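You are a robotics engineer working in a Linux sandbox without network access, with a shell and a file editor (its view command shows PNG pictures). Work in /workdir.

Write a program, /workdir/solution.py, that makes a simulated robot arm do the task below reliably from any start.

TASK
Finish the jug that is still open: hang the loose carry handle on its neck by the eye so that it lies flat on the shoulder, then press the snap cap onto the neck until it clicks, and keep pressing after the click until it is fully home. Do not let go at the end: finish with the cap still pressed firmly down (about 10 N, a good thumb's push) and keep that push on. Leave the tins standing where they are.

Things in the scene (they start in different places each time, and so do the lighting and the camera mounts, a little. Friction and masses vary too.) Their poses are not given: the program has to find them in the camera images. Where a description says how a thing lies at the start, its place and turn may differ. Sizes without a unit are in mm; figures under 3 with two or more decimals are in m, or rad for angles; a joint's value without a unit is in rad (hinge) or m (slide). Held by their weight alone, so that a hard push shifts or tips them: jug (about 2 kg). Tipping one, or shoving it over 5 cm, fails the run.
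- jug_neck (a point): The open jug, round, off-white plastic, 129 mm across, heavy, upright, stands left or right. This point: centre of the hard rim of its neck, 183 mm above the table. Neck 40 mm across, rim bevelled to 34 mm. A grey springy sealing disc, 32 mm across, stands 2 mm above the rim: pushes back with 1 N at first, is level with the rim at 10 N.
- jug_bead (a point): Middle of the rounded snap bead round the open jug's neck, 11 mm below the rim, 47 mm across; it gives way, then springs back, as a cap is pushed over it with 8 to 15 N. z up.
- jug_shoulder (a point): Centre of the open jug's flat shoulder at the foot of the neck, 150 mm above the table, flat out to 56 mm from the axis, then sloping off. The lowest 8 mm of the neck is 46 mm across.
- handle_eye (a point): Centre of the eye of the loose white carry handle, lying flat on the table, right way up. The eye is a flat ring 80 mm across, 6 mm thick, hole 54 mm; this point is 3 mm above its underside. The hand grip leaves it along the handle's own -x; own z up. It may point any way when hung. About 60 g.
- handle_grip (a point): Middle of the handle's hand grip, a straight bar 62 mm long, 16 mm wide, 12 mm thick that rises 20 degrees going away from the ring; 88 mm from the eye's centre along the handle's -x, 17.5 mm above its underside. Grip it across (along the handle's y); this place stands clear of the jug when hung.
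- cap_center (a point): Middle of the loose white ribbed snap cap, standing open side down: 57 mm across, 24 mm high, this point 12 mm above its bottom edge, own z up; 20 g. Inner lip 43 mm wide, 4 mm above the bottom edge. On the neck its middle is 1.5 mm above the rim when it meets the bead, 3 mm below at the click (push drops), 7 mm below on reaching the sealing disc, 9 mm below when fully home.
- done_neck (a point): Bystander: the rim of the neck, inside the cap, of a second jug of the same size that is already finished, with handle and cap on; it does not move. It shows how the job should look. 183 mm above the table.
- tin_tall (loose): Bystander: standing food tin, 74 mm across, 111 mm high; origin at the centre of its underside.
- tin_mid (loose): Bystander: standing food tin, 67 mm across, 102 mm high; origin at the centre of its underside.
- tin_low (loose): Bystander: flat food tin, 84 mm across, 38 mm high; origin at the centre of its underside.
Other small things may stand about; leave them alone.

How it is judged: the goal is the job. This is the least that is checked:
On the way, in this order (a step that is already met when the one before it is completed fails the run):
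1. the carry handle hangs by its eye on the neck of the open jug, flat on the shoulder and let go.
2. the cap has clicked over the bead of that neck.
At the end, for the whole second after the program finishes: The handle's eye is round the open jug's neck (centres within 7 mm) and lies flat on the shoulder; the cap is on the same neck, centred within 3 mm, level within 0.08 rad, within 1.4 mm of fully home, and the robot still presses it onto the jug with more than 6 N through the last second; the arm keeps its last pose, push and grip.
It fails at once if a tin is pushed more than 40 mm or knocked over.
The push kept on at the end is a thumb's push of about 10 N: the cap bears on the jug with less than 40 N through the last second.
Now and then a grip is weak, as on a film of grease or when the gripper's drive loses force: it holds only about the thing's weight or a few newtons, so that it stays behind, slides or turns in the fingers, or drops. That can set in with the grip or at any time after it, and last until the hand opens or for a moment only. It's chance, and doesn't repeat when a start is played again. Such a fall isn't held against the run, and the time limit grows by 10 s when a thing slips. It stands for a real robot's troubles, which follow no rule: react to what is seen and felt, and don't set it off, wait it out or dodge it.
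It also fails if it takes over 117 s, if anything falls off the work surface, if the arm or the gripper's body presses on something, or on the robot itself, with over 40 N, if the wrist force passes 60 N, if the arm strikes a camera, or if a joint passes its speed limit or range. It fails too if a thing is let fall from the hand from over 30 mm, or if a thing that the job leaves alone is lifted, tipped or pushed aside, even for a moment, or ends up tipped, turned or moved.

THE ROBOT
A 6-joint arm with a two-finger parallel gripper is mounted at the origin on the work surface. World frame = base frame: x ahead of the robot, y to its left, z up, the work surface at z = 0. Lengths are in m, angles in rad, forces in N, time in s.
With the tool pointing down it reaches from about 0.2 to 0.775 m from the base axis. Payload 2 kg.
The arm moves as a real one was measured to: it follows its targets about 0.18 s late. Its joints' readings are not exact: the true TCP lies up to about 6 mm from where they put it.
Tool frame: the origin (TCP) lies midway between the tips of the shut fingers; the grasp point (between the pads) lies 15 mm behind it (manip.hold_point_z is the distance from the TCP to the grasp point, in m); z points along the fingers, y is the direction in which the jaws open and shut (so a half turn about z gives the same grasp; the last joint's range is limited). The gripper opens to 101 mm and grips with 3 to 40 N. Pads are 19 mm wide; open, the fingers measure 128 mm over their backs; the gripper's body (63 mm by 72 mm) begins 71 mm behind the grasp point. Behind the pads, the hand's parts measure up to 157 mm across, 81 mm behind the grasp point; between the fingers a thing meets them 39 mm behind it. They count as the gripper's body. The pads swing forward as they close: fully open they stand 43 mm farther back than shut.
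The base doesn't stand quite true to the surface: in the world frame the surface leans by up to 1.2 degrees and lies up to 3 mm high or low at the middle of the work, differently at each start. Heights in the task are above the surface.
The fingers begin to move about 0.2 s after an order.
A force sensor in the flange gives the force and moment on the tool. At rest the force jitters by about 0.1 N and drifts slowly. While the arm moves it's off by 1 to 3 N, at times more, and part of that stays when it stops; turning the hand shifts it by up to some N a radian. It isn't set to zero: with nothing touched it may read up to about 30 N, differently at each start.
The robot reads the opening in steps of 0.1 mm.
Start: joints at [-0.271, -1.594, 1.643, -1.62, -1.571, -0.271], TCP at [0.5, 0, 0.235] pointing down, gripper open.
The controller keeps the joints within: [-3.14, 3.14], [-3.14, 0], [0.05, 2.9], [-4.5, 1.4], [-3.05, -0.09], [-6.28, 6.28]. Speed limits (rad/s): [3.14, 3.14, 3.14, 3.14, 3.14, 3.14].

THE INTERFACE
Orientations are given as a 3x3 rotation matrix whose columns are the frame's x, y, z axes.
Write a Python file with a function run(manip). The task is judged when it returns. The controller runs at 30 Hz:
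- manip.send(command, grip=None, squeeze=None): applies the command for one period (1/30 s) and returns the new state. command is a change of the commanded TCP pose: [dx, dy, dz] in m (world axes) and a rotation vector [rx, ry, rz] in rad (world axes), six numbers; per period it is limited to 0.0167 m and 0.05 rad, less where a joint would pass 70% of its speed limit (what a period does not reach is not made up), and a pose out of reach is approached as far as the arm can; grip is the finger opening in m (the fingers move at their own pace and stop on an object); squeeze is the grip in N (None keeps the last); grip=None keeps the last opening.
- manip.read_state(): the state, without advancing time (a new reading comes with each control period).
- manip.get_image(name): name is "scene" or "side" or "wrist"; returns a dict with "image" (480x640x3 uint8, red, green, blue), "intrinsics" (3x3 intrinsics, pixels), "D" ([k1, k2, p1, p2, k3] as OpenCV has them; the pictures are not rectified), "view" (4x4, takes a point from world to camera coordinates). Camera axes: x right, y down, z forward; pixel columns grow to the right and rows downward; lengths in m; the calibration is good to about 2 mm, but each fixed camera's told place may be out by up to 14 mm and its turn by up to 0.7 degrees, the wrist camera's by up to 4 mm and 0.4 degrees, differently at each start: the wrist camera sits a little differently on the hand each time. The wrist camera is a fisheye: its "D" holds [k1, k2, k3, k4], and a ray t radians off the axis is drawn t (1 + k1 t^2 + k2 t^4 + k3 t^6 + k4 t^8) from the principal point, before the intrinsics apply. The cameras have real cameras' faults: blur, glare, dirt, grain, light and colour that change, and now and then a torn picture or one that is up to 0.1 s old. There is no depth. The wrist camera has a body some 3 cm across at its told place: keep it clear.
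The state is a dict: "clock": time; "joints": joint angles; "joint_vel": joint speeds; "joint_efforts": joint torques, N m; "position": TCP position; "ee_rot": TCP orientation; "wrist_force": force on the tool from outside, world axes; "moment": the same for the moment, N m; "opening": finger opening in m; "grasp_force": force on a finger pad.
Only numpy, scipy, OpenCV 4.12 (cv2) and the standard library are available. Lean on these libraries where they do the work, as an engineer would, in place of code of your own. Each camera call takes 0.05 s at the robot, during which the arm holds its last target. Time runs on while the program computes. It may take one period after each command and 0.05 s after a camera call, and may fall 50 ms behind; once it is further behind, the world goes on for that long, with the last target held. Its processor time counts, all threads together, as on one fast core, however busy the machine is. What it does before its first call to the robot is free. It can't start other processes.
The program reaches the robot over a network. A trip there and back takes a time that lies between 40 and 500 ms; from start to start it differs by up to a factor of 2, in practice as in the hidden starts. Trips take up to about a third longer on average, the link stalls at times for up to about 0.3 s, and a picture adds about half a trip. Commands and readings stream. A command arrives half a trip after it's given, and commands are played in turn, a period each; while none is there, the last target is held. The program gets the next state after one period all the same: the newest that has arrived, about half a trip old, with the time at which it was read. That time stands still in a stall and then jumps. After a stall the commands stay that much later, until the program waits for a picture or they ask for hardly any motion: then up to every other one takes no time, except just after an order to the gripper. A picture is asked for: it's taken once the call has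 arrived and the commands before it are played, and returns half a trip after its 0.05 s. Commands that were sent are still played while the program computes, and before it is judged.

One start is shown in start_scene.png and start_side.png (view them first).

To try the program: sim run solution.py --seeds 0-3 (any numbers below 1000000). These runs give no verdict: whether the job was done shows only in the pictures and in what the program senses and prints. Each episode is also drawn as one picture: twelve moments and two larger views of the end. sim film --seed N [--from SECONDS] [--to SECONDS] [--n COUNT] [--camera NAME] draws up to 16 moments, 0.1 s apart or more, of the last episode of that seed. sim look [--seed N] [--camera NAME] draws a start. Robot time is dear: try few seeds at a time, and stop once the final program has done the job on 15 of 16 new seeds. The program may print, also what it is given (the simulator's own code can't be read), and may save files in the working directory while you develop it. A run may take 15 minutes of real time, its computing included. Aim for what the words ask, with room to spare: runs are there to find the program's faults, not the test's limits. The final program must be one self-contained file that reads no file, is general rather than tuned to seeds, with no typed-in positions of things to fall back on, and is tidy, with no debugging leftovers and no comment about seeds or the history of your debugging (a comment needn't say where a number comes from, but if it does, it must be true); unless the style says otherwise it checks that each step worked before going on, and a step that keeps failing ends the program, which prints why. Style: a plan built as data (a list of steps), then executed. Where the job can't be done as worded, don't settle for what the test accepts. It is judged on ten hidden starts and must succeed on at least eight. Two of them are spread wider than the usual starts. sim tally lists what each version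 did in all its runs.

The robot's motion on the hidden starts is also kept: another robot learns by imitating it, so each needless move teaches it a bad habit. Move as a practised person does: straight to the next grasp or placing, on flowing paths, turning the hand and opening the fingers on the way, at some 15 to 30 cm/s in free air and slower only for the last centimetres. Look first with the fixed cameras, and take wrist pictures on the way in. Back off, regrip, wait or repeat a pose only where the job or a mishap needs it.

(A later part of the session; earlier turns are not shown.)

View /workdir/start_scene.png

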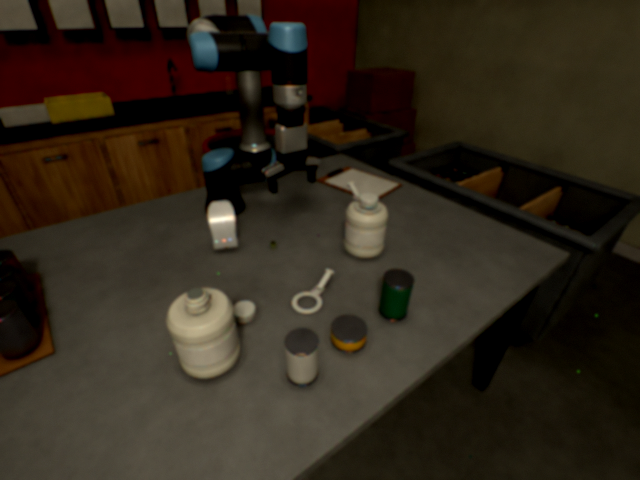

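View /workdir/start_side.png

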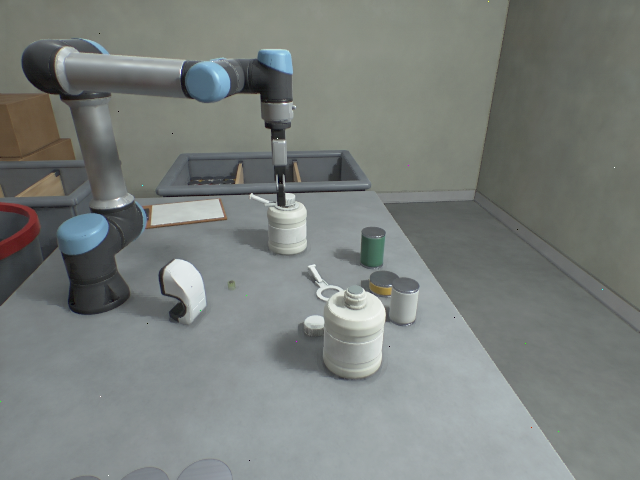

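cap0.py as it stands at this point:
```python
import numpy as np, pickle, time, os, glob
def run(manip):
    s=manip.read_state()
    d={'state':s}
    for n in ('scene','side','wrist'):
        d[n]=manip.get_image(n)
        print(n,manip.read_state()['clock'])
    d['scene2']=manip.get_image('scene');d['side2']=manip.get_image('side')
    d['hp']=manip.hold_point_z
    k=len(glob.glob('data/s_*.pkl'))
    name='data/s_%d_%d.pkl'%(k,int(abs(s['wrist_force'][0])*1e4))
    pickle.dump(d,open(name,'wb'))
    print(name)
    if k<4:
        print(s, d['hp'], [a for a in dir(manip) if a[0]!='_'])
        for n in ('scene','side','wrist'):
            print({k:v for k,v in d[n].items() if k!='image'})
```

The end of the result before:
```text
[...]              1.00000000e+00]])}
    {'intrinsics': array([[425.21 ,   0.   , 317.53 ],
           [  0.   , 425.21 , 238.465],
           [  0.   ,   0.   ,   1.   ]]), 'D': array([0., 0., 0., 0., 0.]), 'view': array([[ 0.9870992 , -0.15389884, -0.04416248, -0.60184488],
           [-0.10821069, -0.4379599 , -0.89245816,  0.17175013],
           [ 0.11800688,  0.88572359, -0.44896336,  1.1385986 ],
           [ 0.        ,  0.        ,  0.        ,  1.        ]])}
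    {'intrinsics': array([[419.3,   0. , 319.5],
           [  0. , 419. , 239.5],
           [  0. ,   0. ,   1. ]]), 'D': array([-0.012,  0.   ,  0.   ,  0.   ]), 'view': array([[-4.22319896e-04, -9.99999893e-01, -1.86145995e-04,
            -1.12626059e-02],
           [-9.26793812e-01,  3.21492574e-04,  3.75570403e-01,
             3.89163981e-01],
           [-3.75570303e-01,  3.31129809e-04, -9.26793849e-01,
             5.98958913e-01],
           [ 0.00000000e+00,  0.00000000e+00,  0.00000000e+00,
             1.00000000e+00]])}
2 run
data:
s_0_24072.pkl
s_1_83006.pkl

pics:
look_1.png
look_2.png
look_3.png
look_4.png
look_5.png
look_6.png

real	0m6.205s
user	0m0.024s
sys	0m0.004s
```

```bash
cd /workdir; sed -i 's/if k<4:/if 0:/; /print(n,manip/d' cap0.py; sim run cap0.py --seeds 2-23 | grep -E "seed|data/" | paste - - | tee map.txt
python3 - <<'E'
import re,os
os.rename('data/s_1_83006.pkl','data/st0.pkl');os.rename('data/s_0_24072.pkl','data/st1.pkl')
for l in open('map.txt'):
    s=re.search(r'seed (\d+)',l).group(1); f=re.search(r'data/\S+',l).group(0)
    os.rename(f,f'data/st{s}.pkl')
import pickle,cv2,numpy as np
for cam in('scene','side','wrist'):
  for b in range(4):
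    ims=[pickle.load(open(f'data/st{s}.pkl','rb'))[cam]['image'][...,::-1] for s in range(6*b,6*b+6)]
    cv2.imwrite(f'pics/m_{cam}{b}.png',np.vstack([np.hstack(ims[:3]),np.hstack(ims[3:])]))
E
```

View /workdir/pics/m_side0.png

View /workdir/pics/m_scene0.png

View /workdir/pics/m_wrist0.png

```text
seed 2: ran (3.02 s)	    data/s_3_6199.pkl
seed 3: ran (2.94 s)	    data/s_2_75491.pkl
seed 4: ran (3.4 s)	    data/s_5_187656.pkl
seed 5: ran (3.31 s)	    data/s_4_36984.pkl
seed 6: ran (3.34 s)	    data/s_8_83970.pkl
seed 7: ran (3.52 s)	    data/s_7_44730.pkl
seed 8: ran (2.68 s)	    data/s_6_3122.pkl
seed 9: ran (3.08 s)	    data/s_9_83447.pkl
seed 10: ran (3.06 s)	    data/s_11_53489.pkl
seed 11: ran (2.62 s)	    data/s_10_125052.pkl
seed 12: ran (2.58 s)	    data/s_12_64857.pkl
seed 13: ran (3.49 s)	    data/s_13_39728.pkl
seed 14: ran (3.36 s)	    data/s_14_103281.pkl
seed 15: ran (2.97 s)	    data/s_15_36951.pkl
seed 16: ran (2.77 s)	    data/s_16_91501.pkl
seed 17: ran (3.27 s)	    data/s_17_209861.pkl
seed 18: ran (3.52 s)	    data/s_19_89213.pkl
seed 19: ran (2.81 s)	    data/s_18_67517.pkl
seed 20: ran (3.47 s)	    data/s_20_178189.pkl
seed 21: ran (3.47 s)	    data/s_21_102449.pkl
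seed 22: ran (3.27 s)	    data/s_22_69178.pkl
seed 23: ran (3.1 s)	    data/s_23_217733.pkl
```

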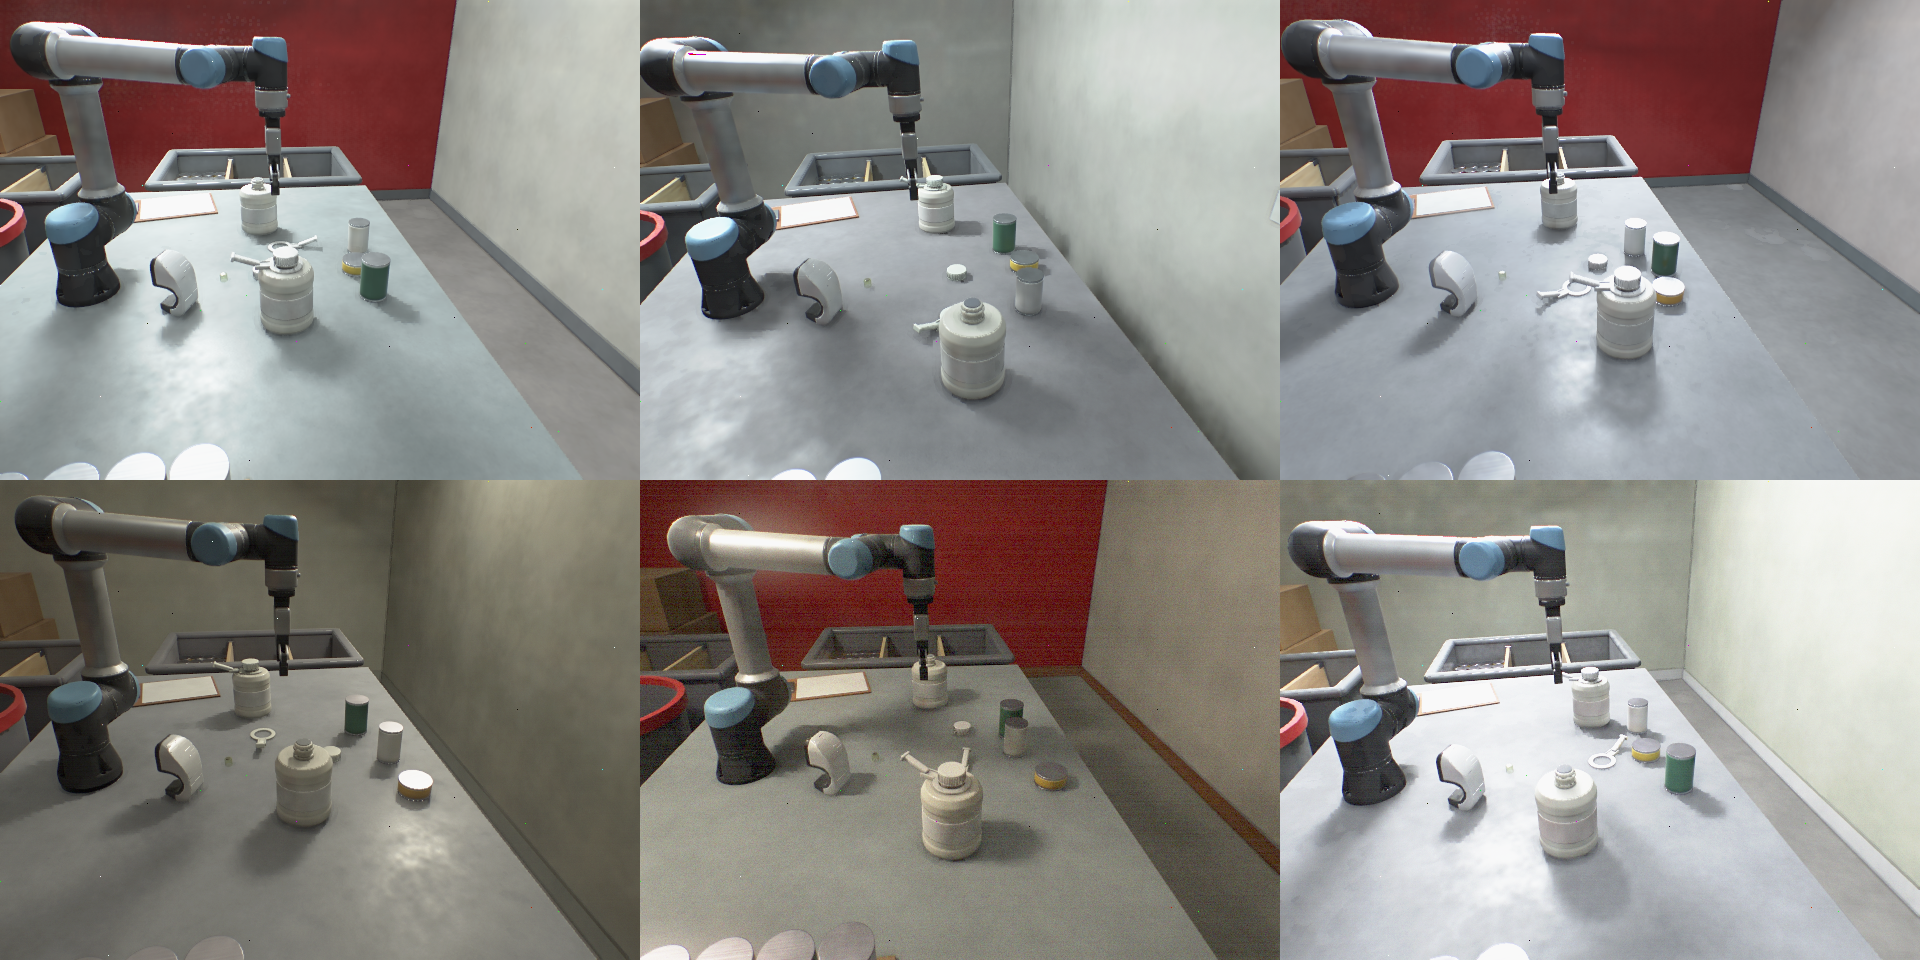

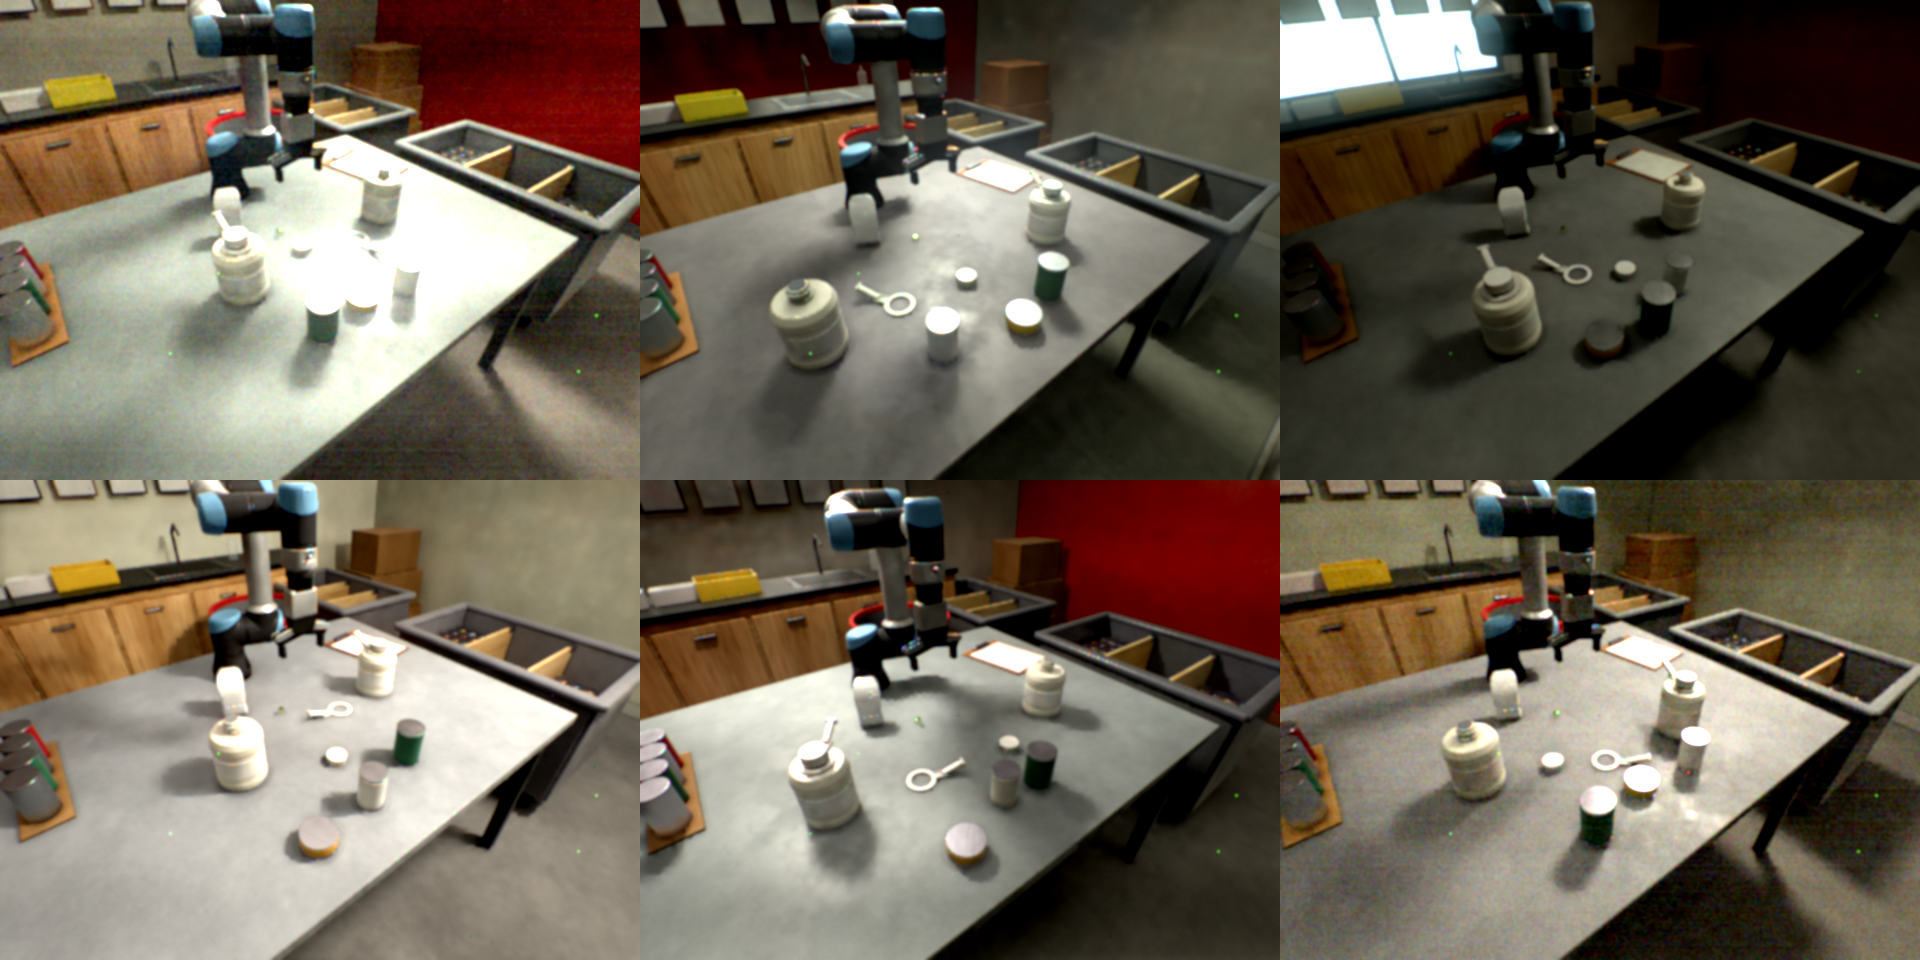

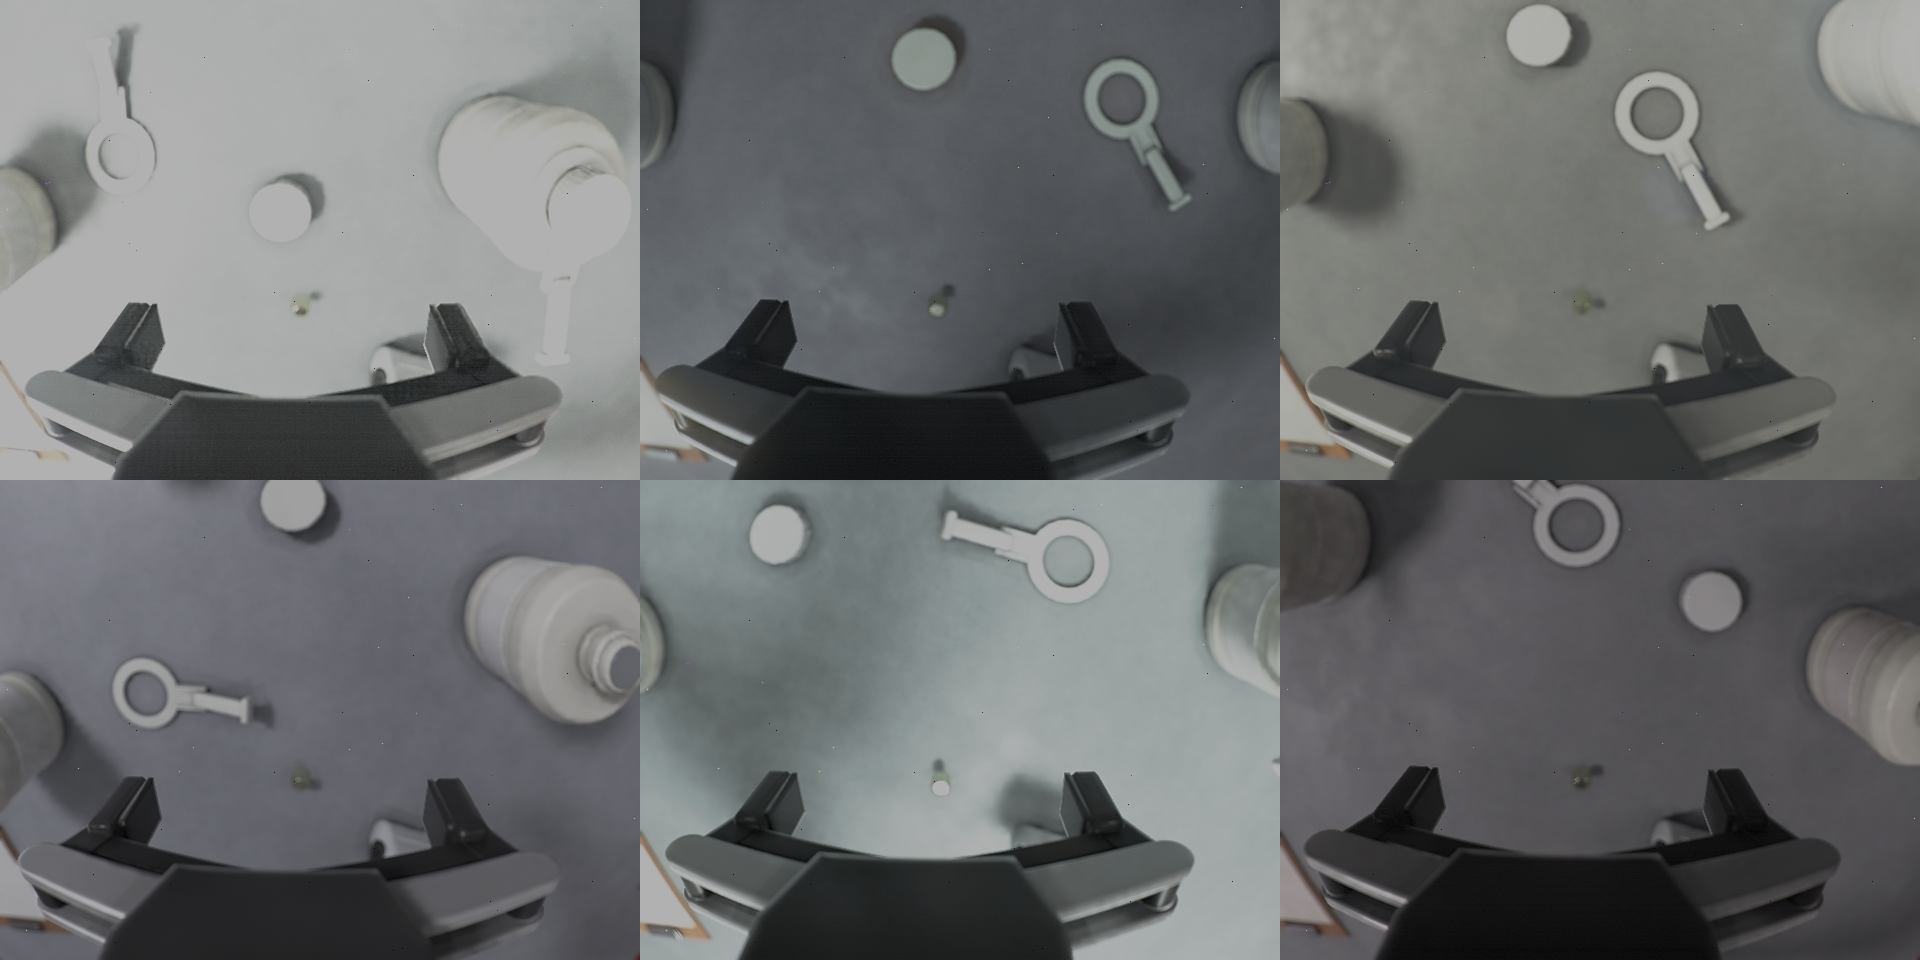

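View /workdir/pics/m_side1.png

View /workdir/pics/m_scene1.png

```bash
cd /workdir; python3 - <<'E'
import pickle,cv2,numpy as np
for cam in('scene','wrist','side'):
    ims=[cv2.resize(pickle.load(open(f'data/st{s}.pkl','rb'))[cam]['image'][...,::-1],(480,360),interpolation=cv2.INTER_AREA) for s in (range(12,24) if cam!='wrist' else range(8,24))]
    cv2.imwrite(f'pics/m_{cam}.png',np.vstack([np.hstack(ims[i:i+4]) for i in range(0,len(ims),4)]))
np.set_printoptions(precision=4,suppress=True,linewidth=150)
for s in range(6):
    d=pickle.load(open(f'data/st{s}.pkl','rb'))
    T=np.eye(4);T[:3,:3]=d['state']['ee_rot'];T[:3,3]=d['state']['position']
    print(np.linalg.inv(d['scene']['view'])[:3,3],np.linalg.inv(d['side']['view'])[:3,3],(np.linalg.inv(T)@np.linalg.inv(d['wrist']['view']))[:3].ravel())
E
```

View /workdir/pics/m_wrist.png

View /workdir/pics/m_scene.png

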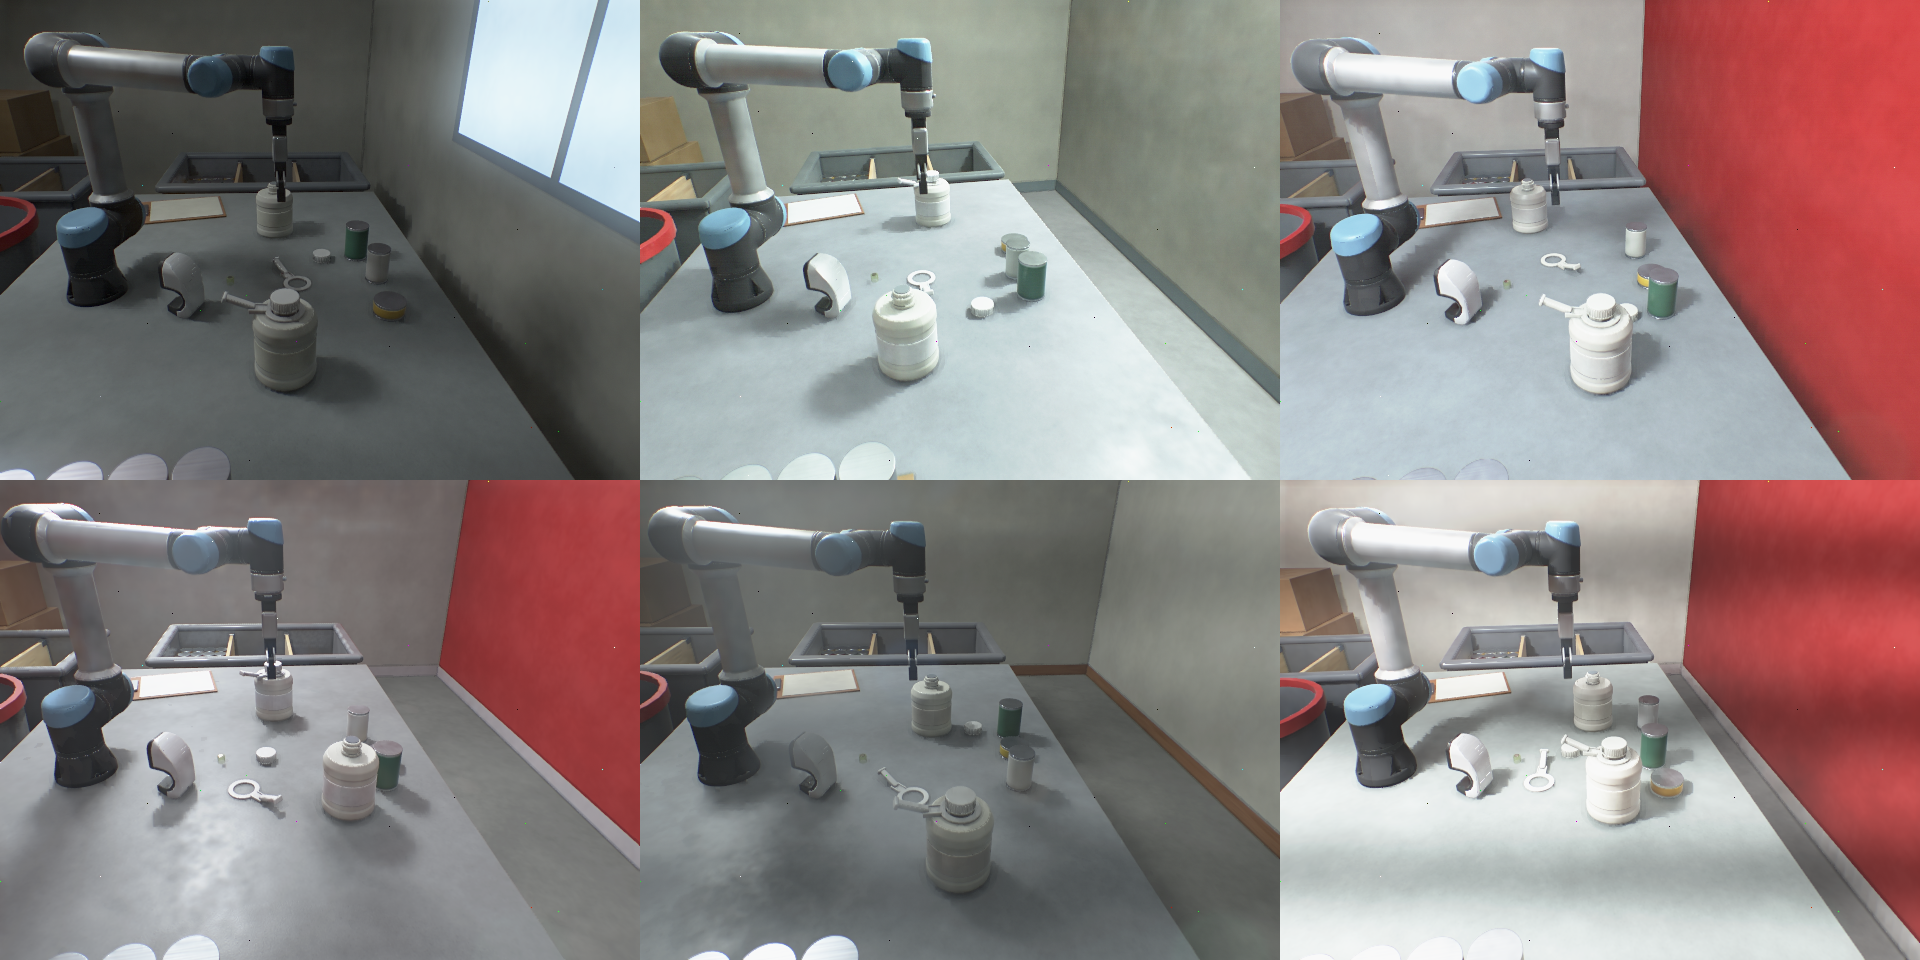

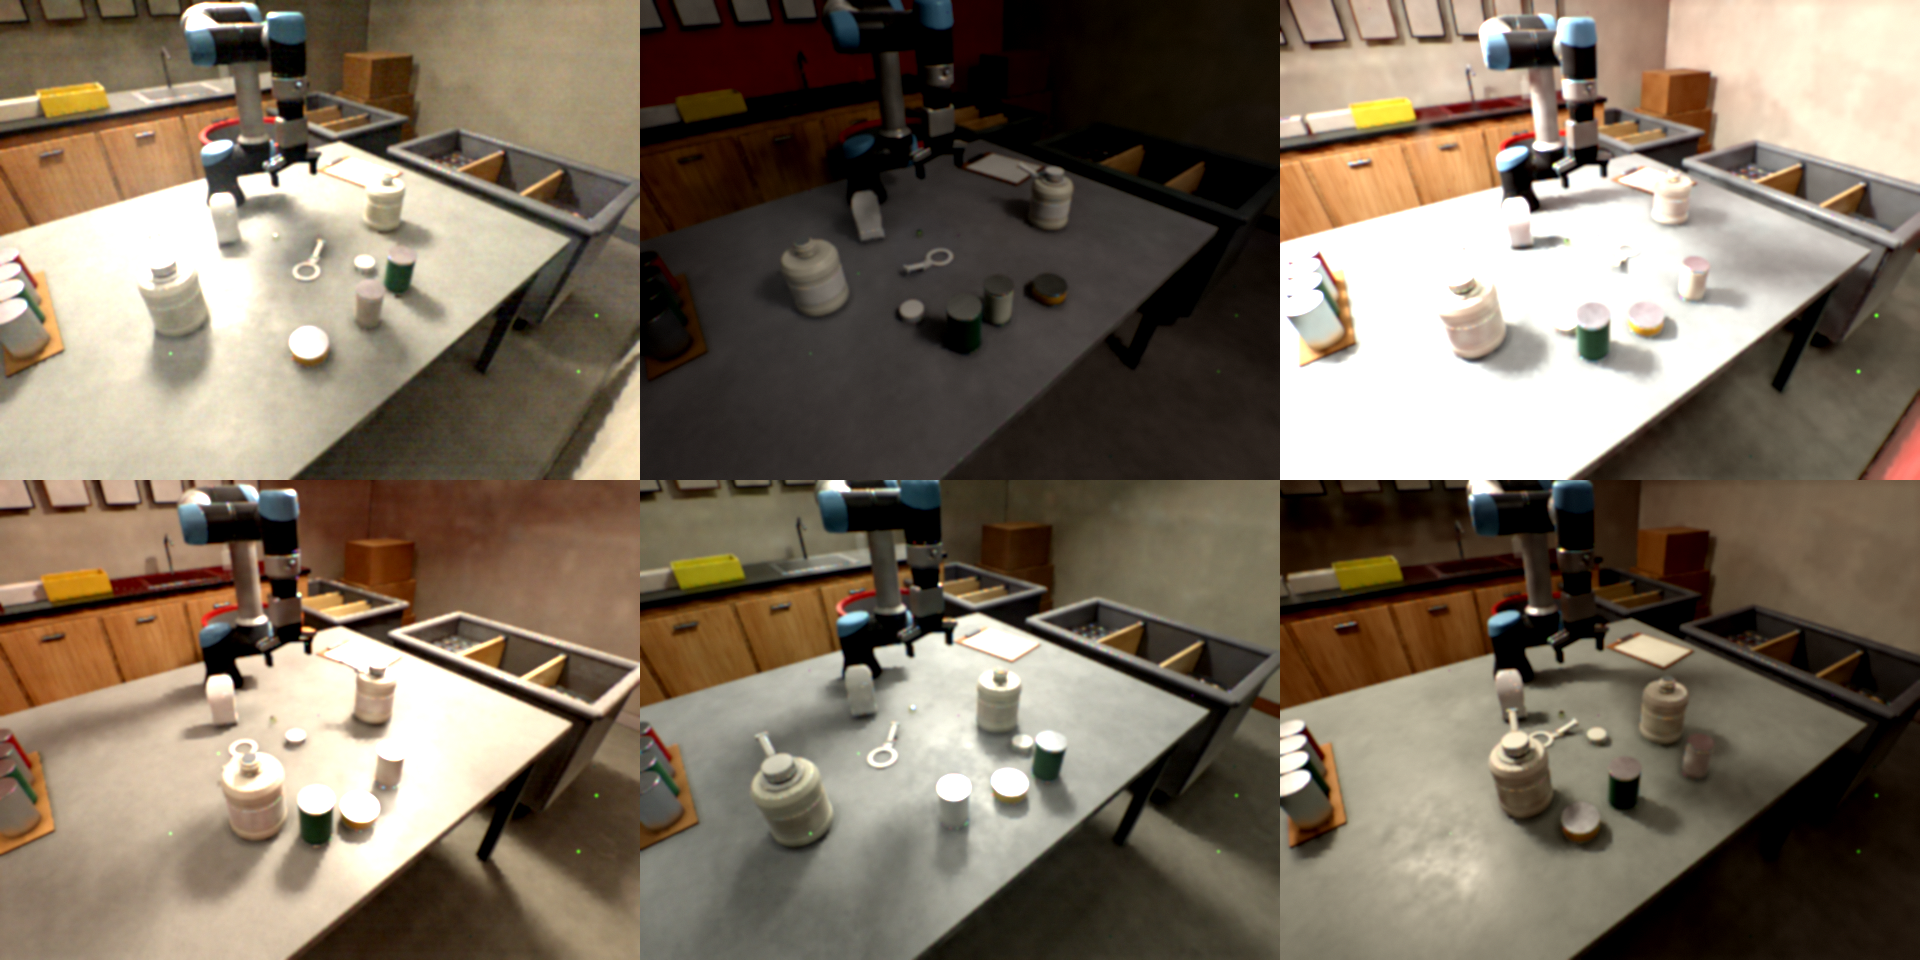

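```text
[ 1.1455 -0.4209  0.6448] [ 0.4682 -1.0469  0.6105] [-0.0004 -0.9268 -0.3755  0.0856  1.     -0.0003 -0.0003  0.0116  0.0002 -0.3755  0.9268 -0.174 ]
[ 1.1614 -0.4321  0.5921] [ 0.4783 -1.0259  0.6379] [-0.0004 -0.9268 -0.3756  0.0856  1.     -0.0003 -0.0003  0.0116  0.0002 -0.3756  0.9268 -0.174 ]
[ 1.1598 -0.4097  0.6205] [ 0.464  -1.0267  0.6427] [-0.0004 -0.9268 -0.3755  0.0856  1.     -0.0003 -0.0003  0.0116  0.0002 -0.3755  0.9268 -0.174 ]
[ 1.1513 -0.4183  0.6329] [ 0.4351 -1.0121  0.6125] [-0.0004 -0.9268 -0.3756  0.0856  1.     -0.0003 -0.0003  0.0116  0.0002 -0.3756  0.9268 -0.174 ]
[ 1.168  -0.3898  0.6309] [ 0.4907 -1.0542  0.6576] [-0.0004 -0.9268 -0.3755  0.0856  1.     -0.0003 -0.0003  0.0116  0.0002 -0.3755  0.9268 -0.174 ]
[ 1.1556 -0.4316  0.6211] [ 0.4466 -1.0416  0.626 ] [-0.0005 -0.9268 -0.3756  0.0856  1.     -0.0004 -0.0004  0.0116  0.0002 -0.3756  0.9268 -0.1739]
```

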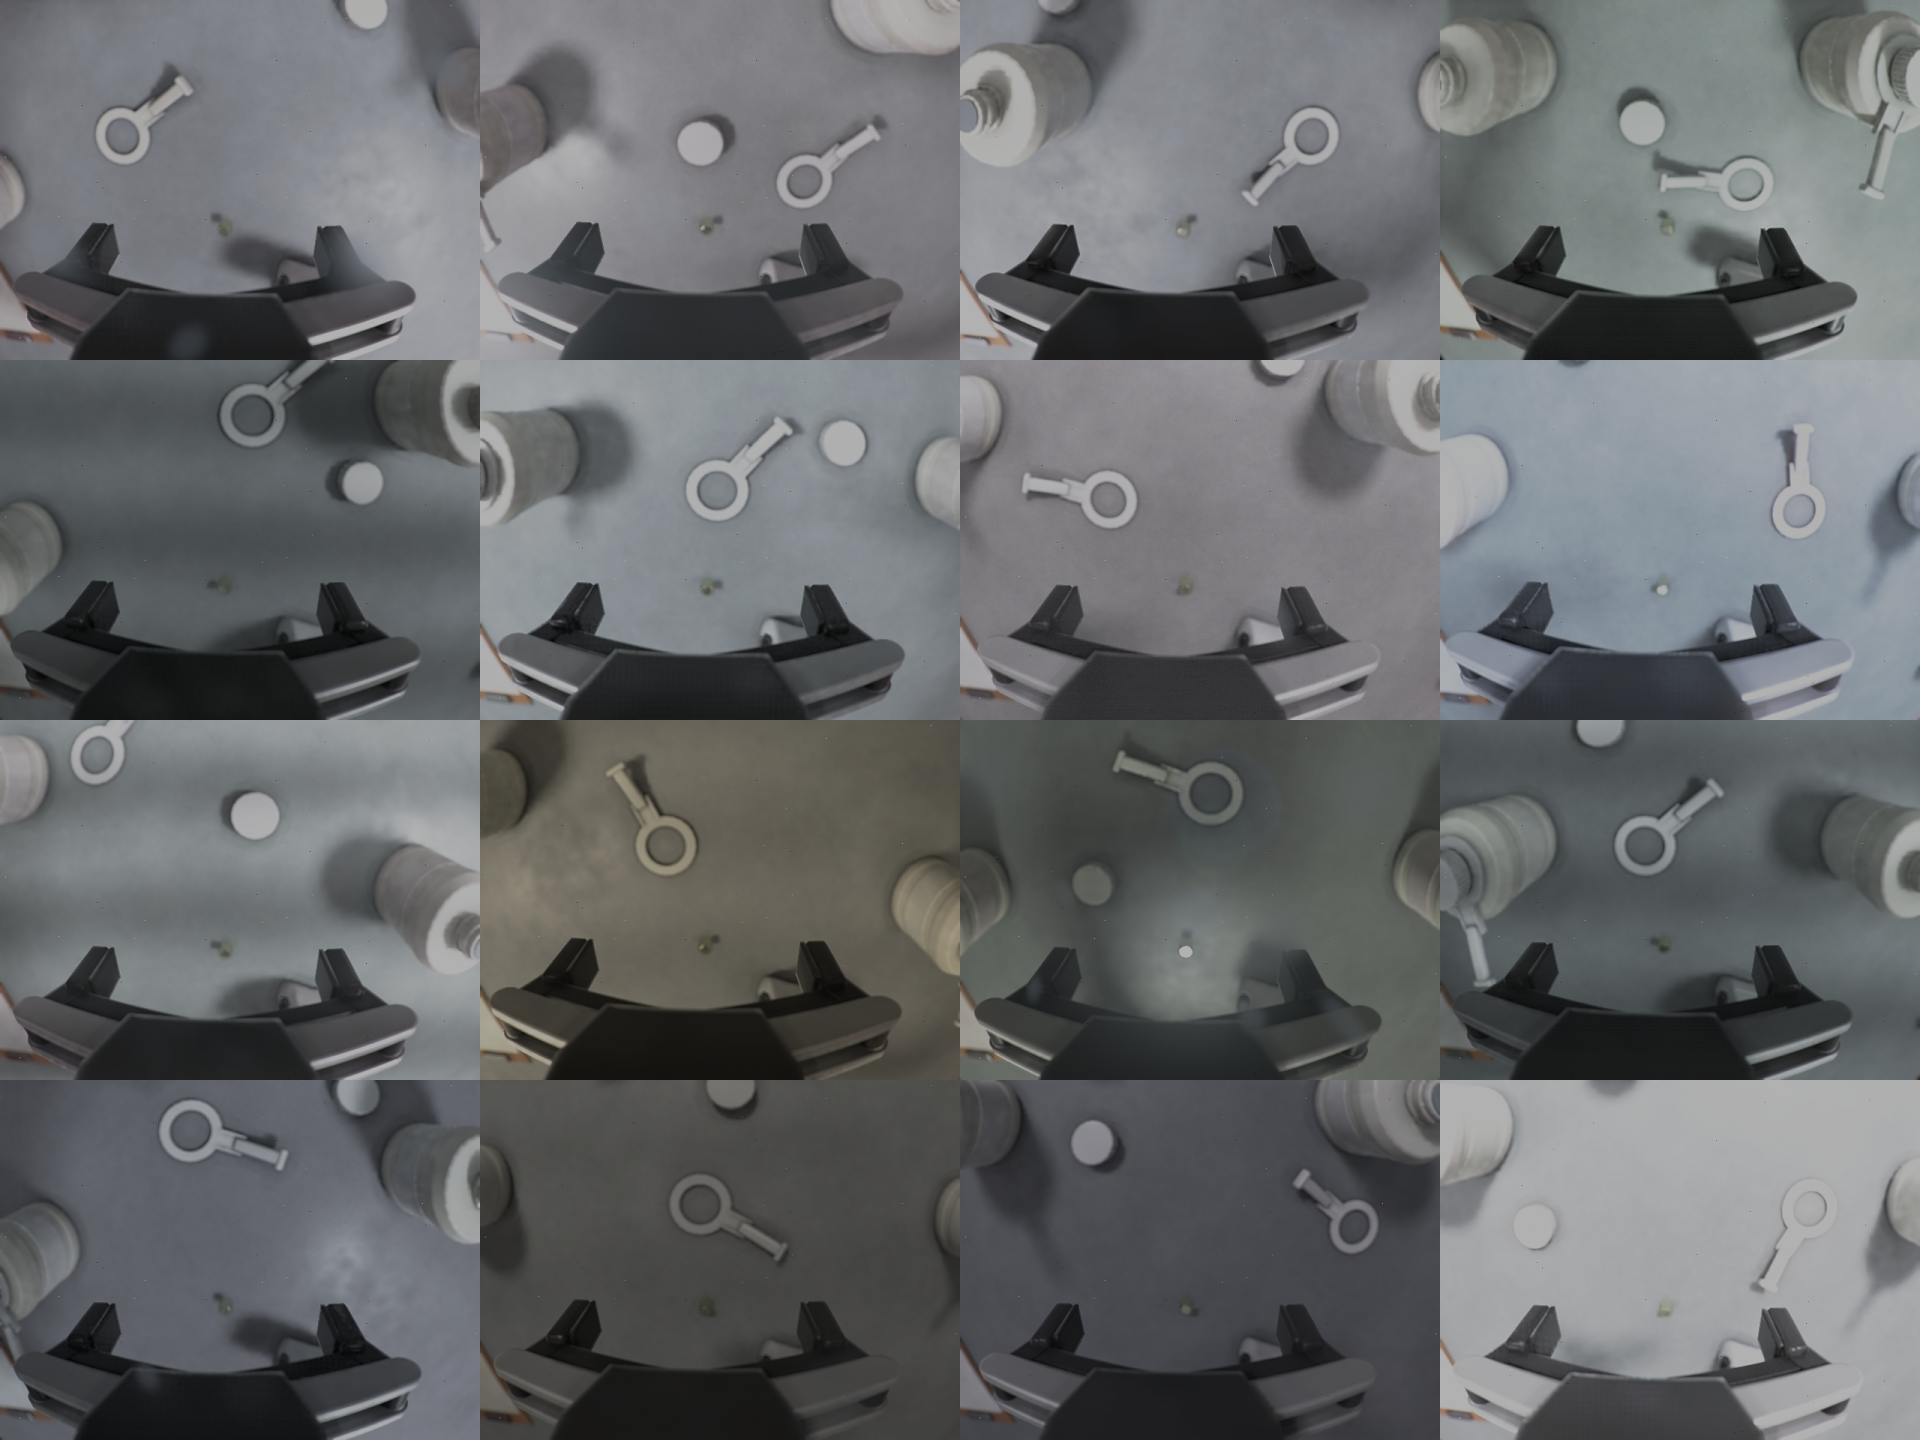

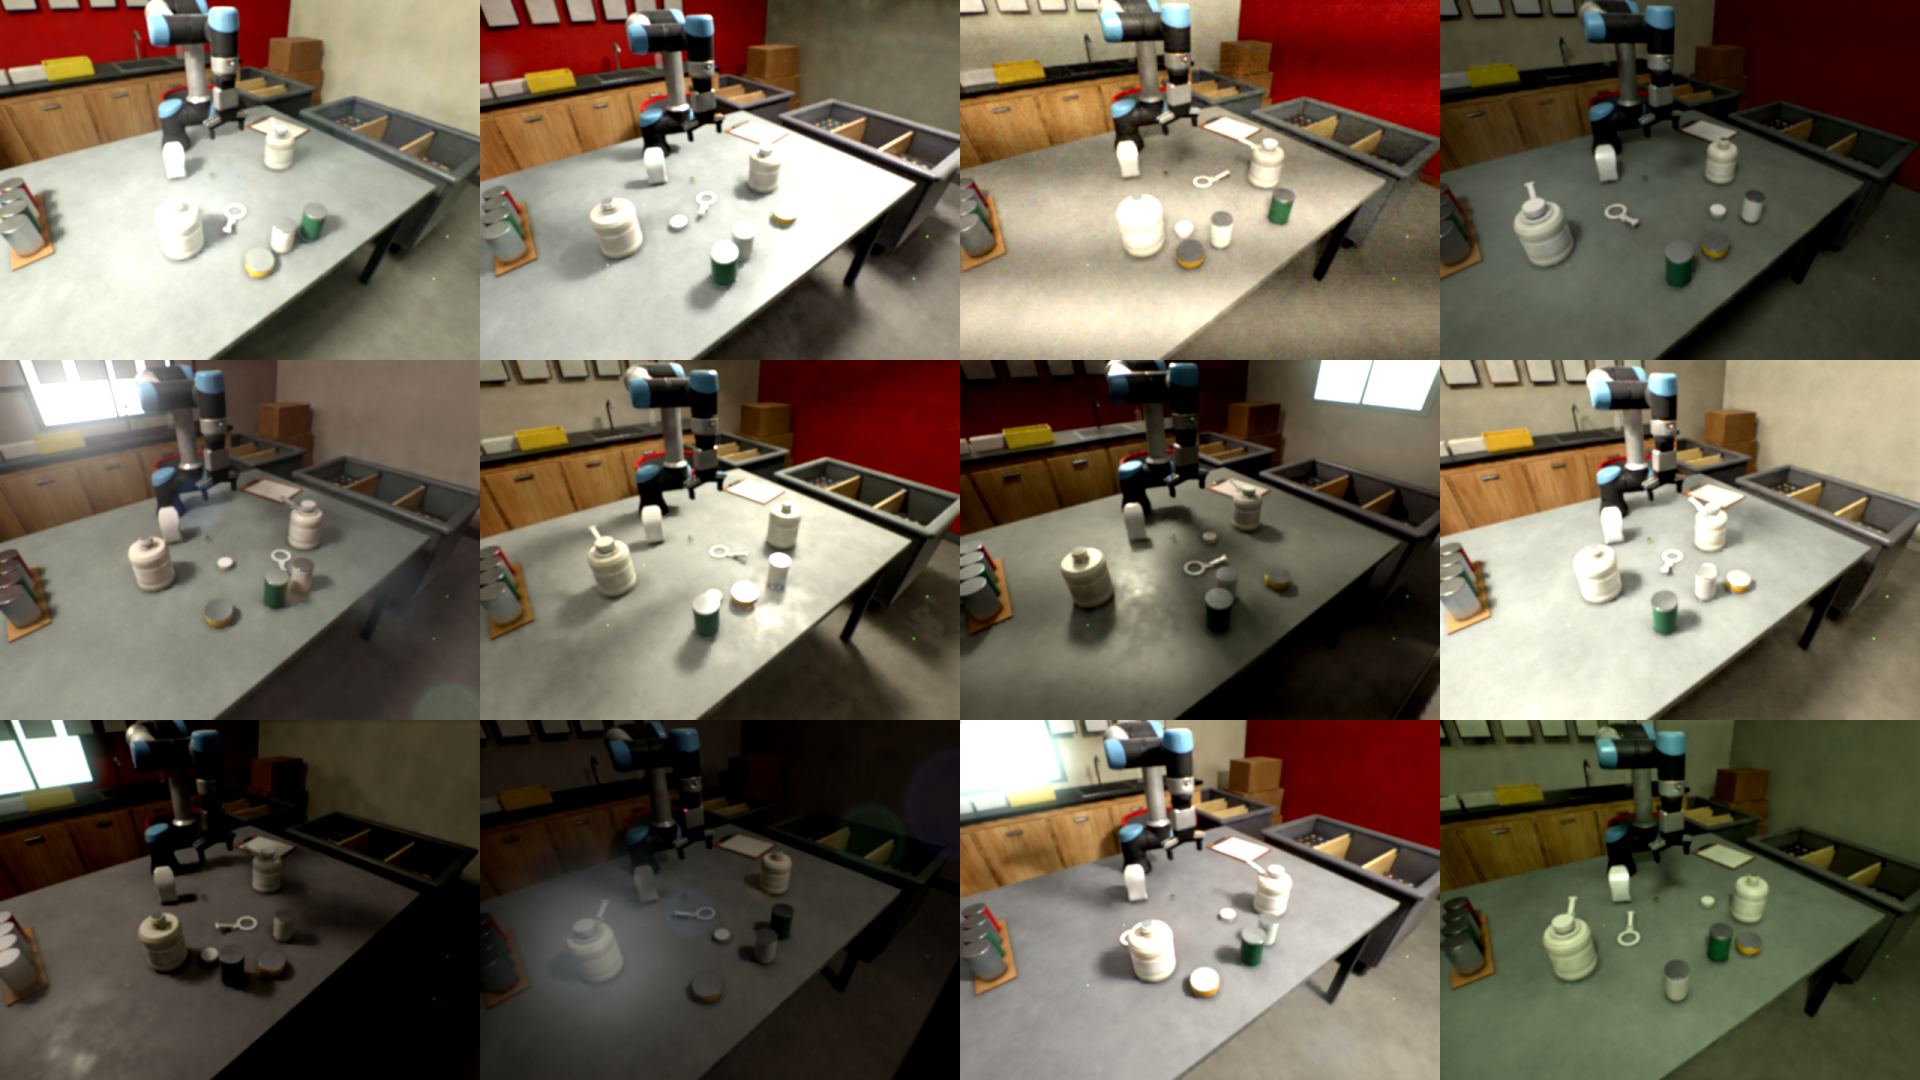

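```bash
cd /workdir; python3 - <<'E'
import pickle,cv2,numpy as np
def L(s,c): return pickle.load(open(f'data/st{s}.pkl','rb'))[c]['image'][...,::-1]
def Z(s,c,x,y,w=160): return cv2.resize(L(s,c)[y:y+w,x:x+w],(640,640),interpolation=cv2.INTER_CUBIC)
cv2.imwrite('pics/z.png',np.vstack([np.hstack([Z(1,'side',255,260),Z(8,'side',235,260),Z(2,'wrist',300,60,180)]),np.hstack([Z(3,'wrist',450,65,190),Z(2,'wrist',10,280,200),Z(2,'wrist',380,280,200)])]))
E
```

View /workdir/pics/z.png

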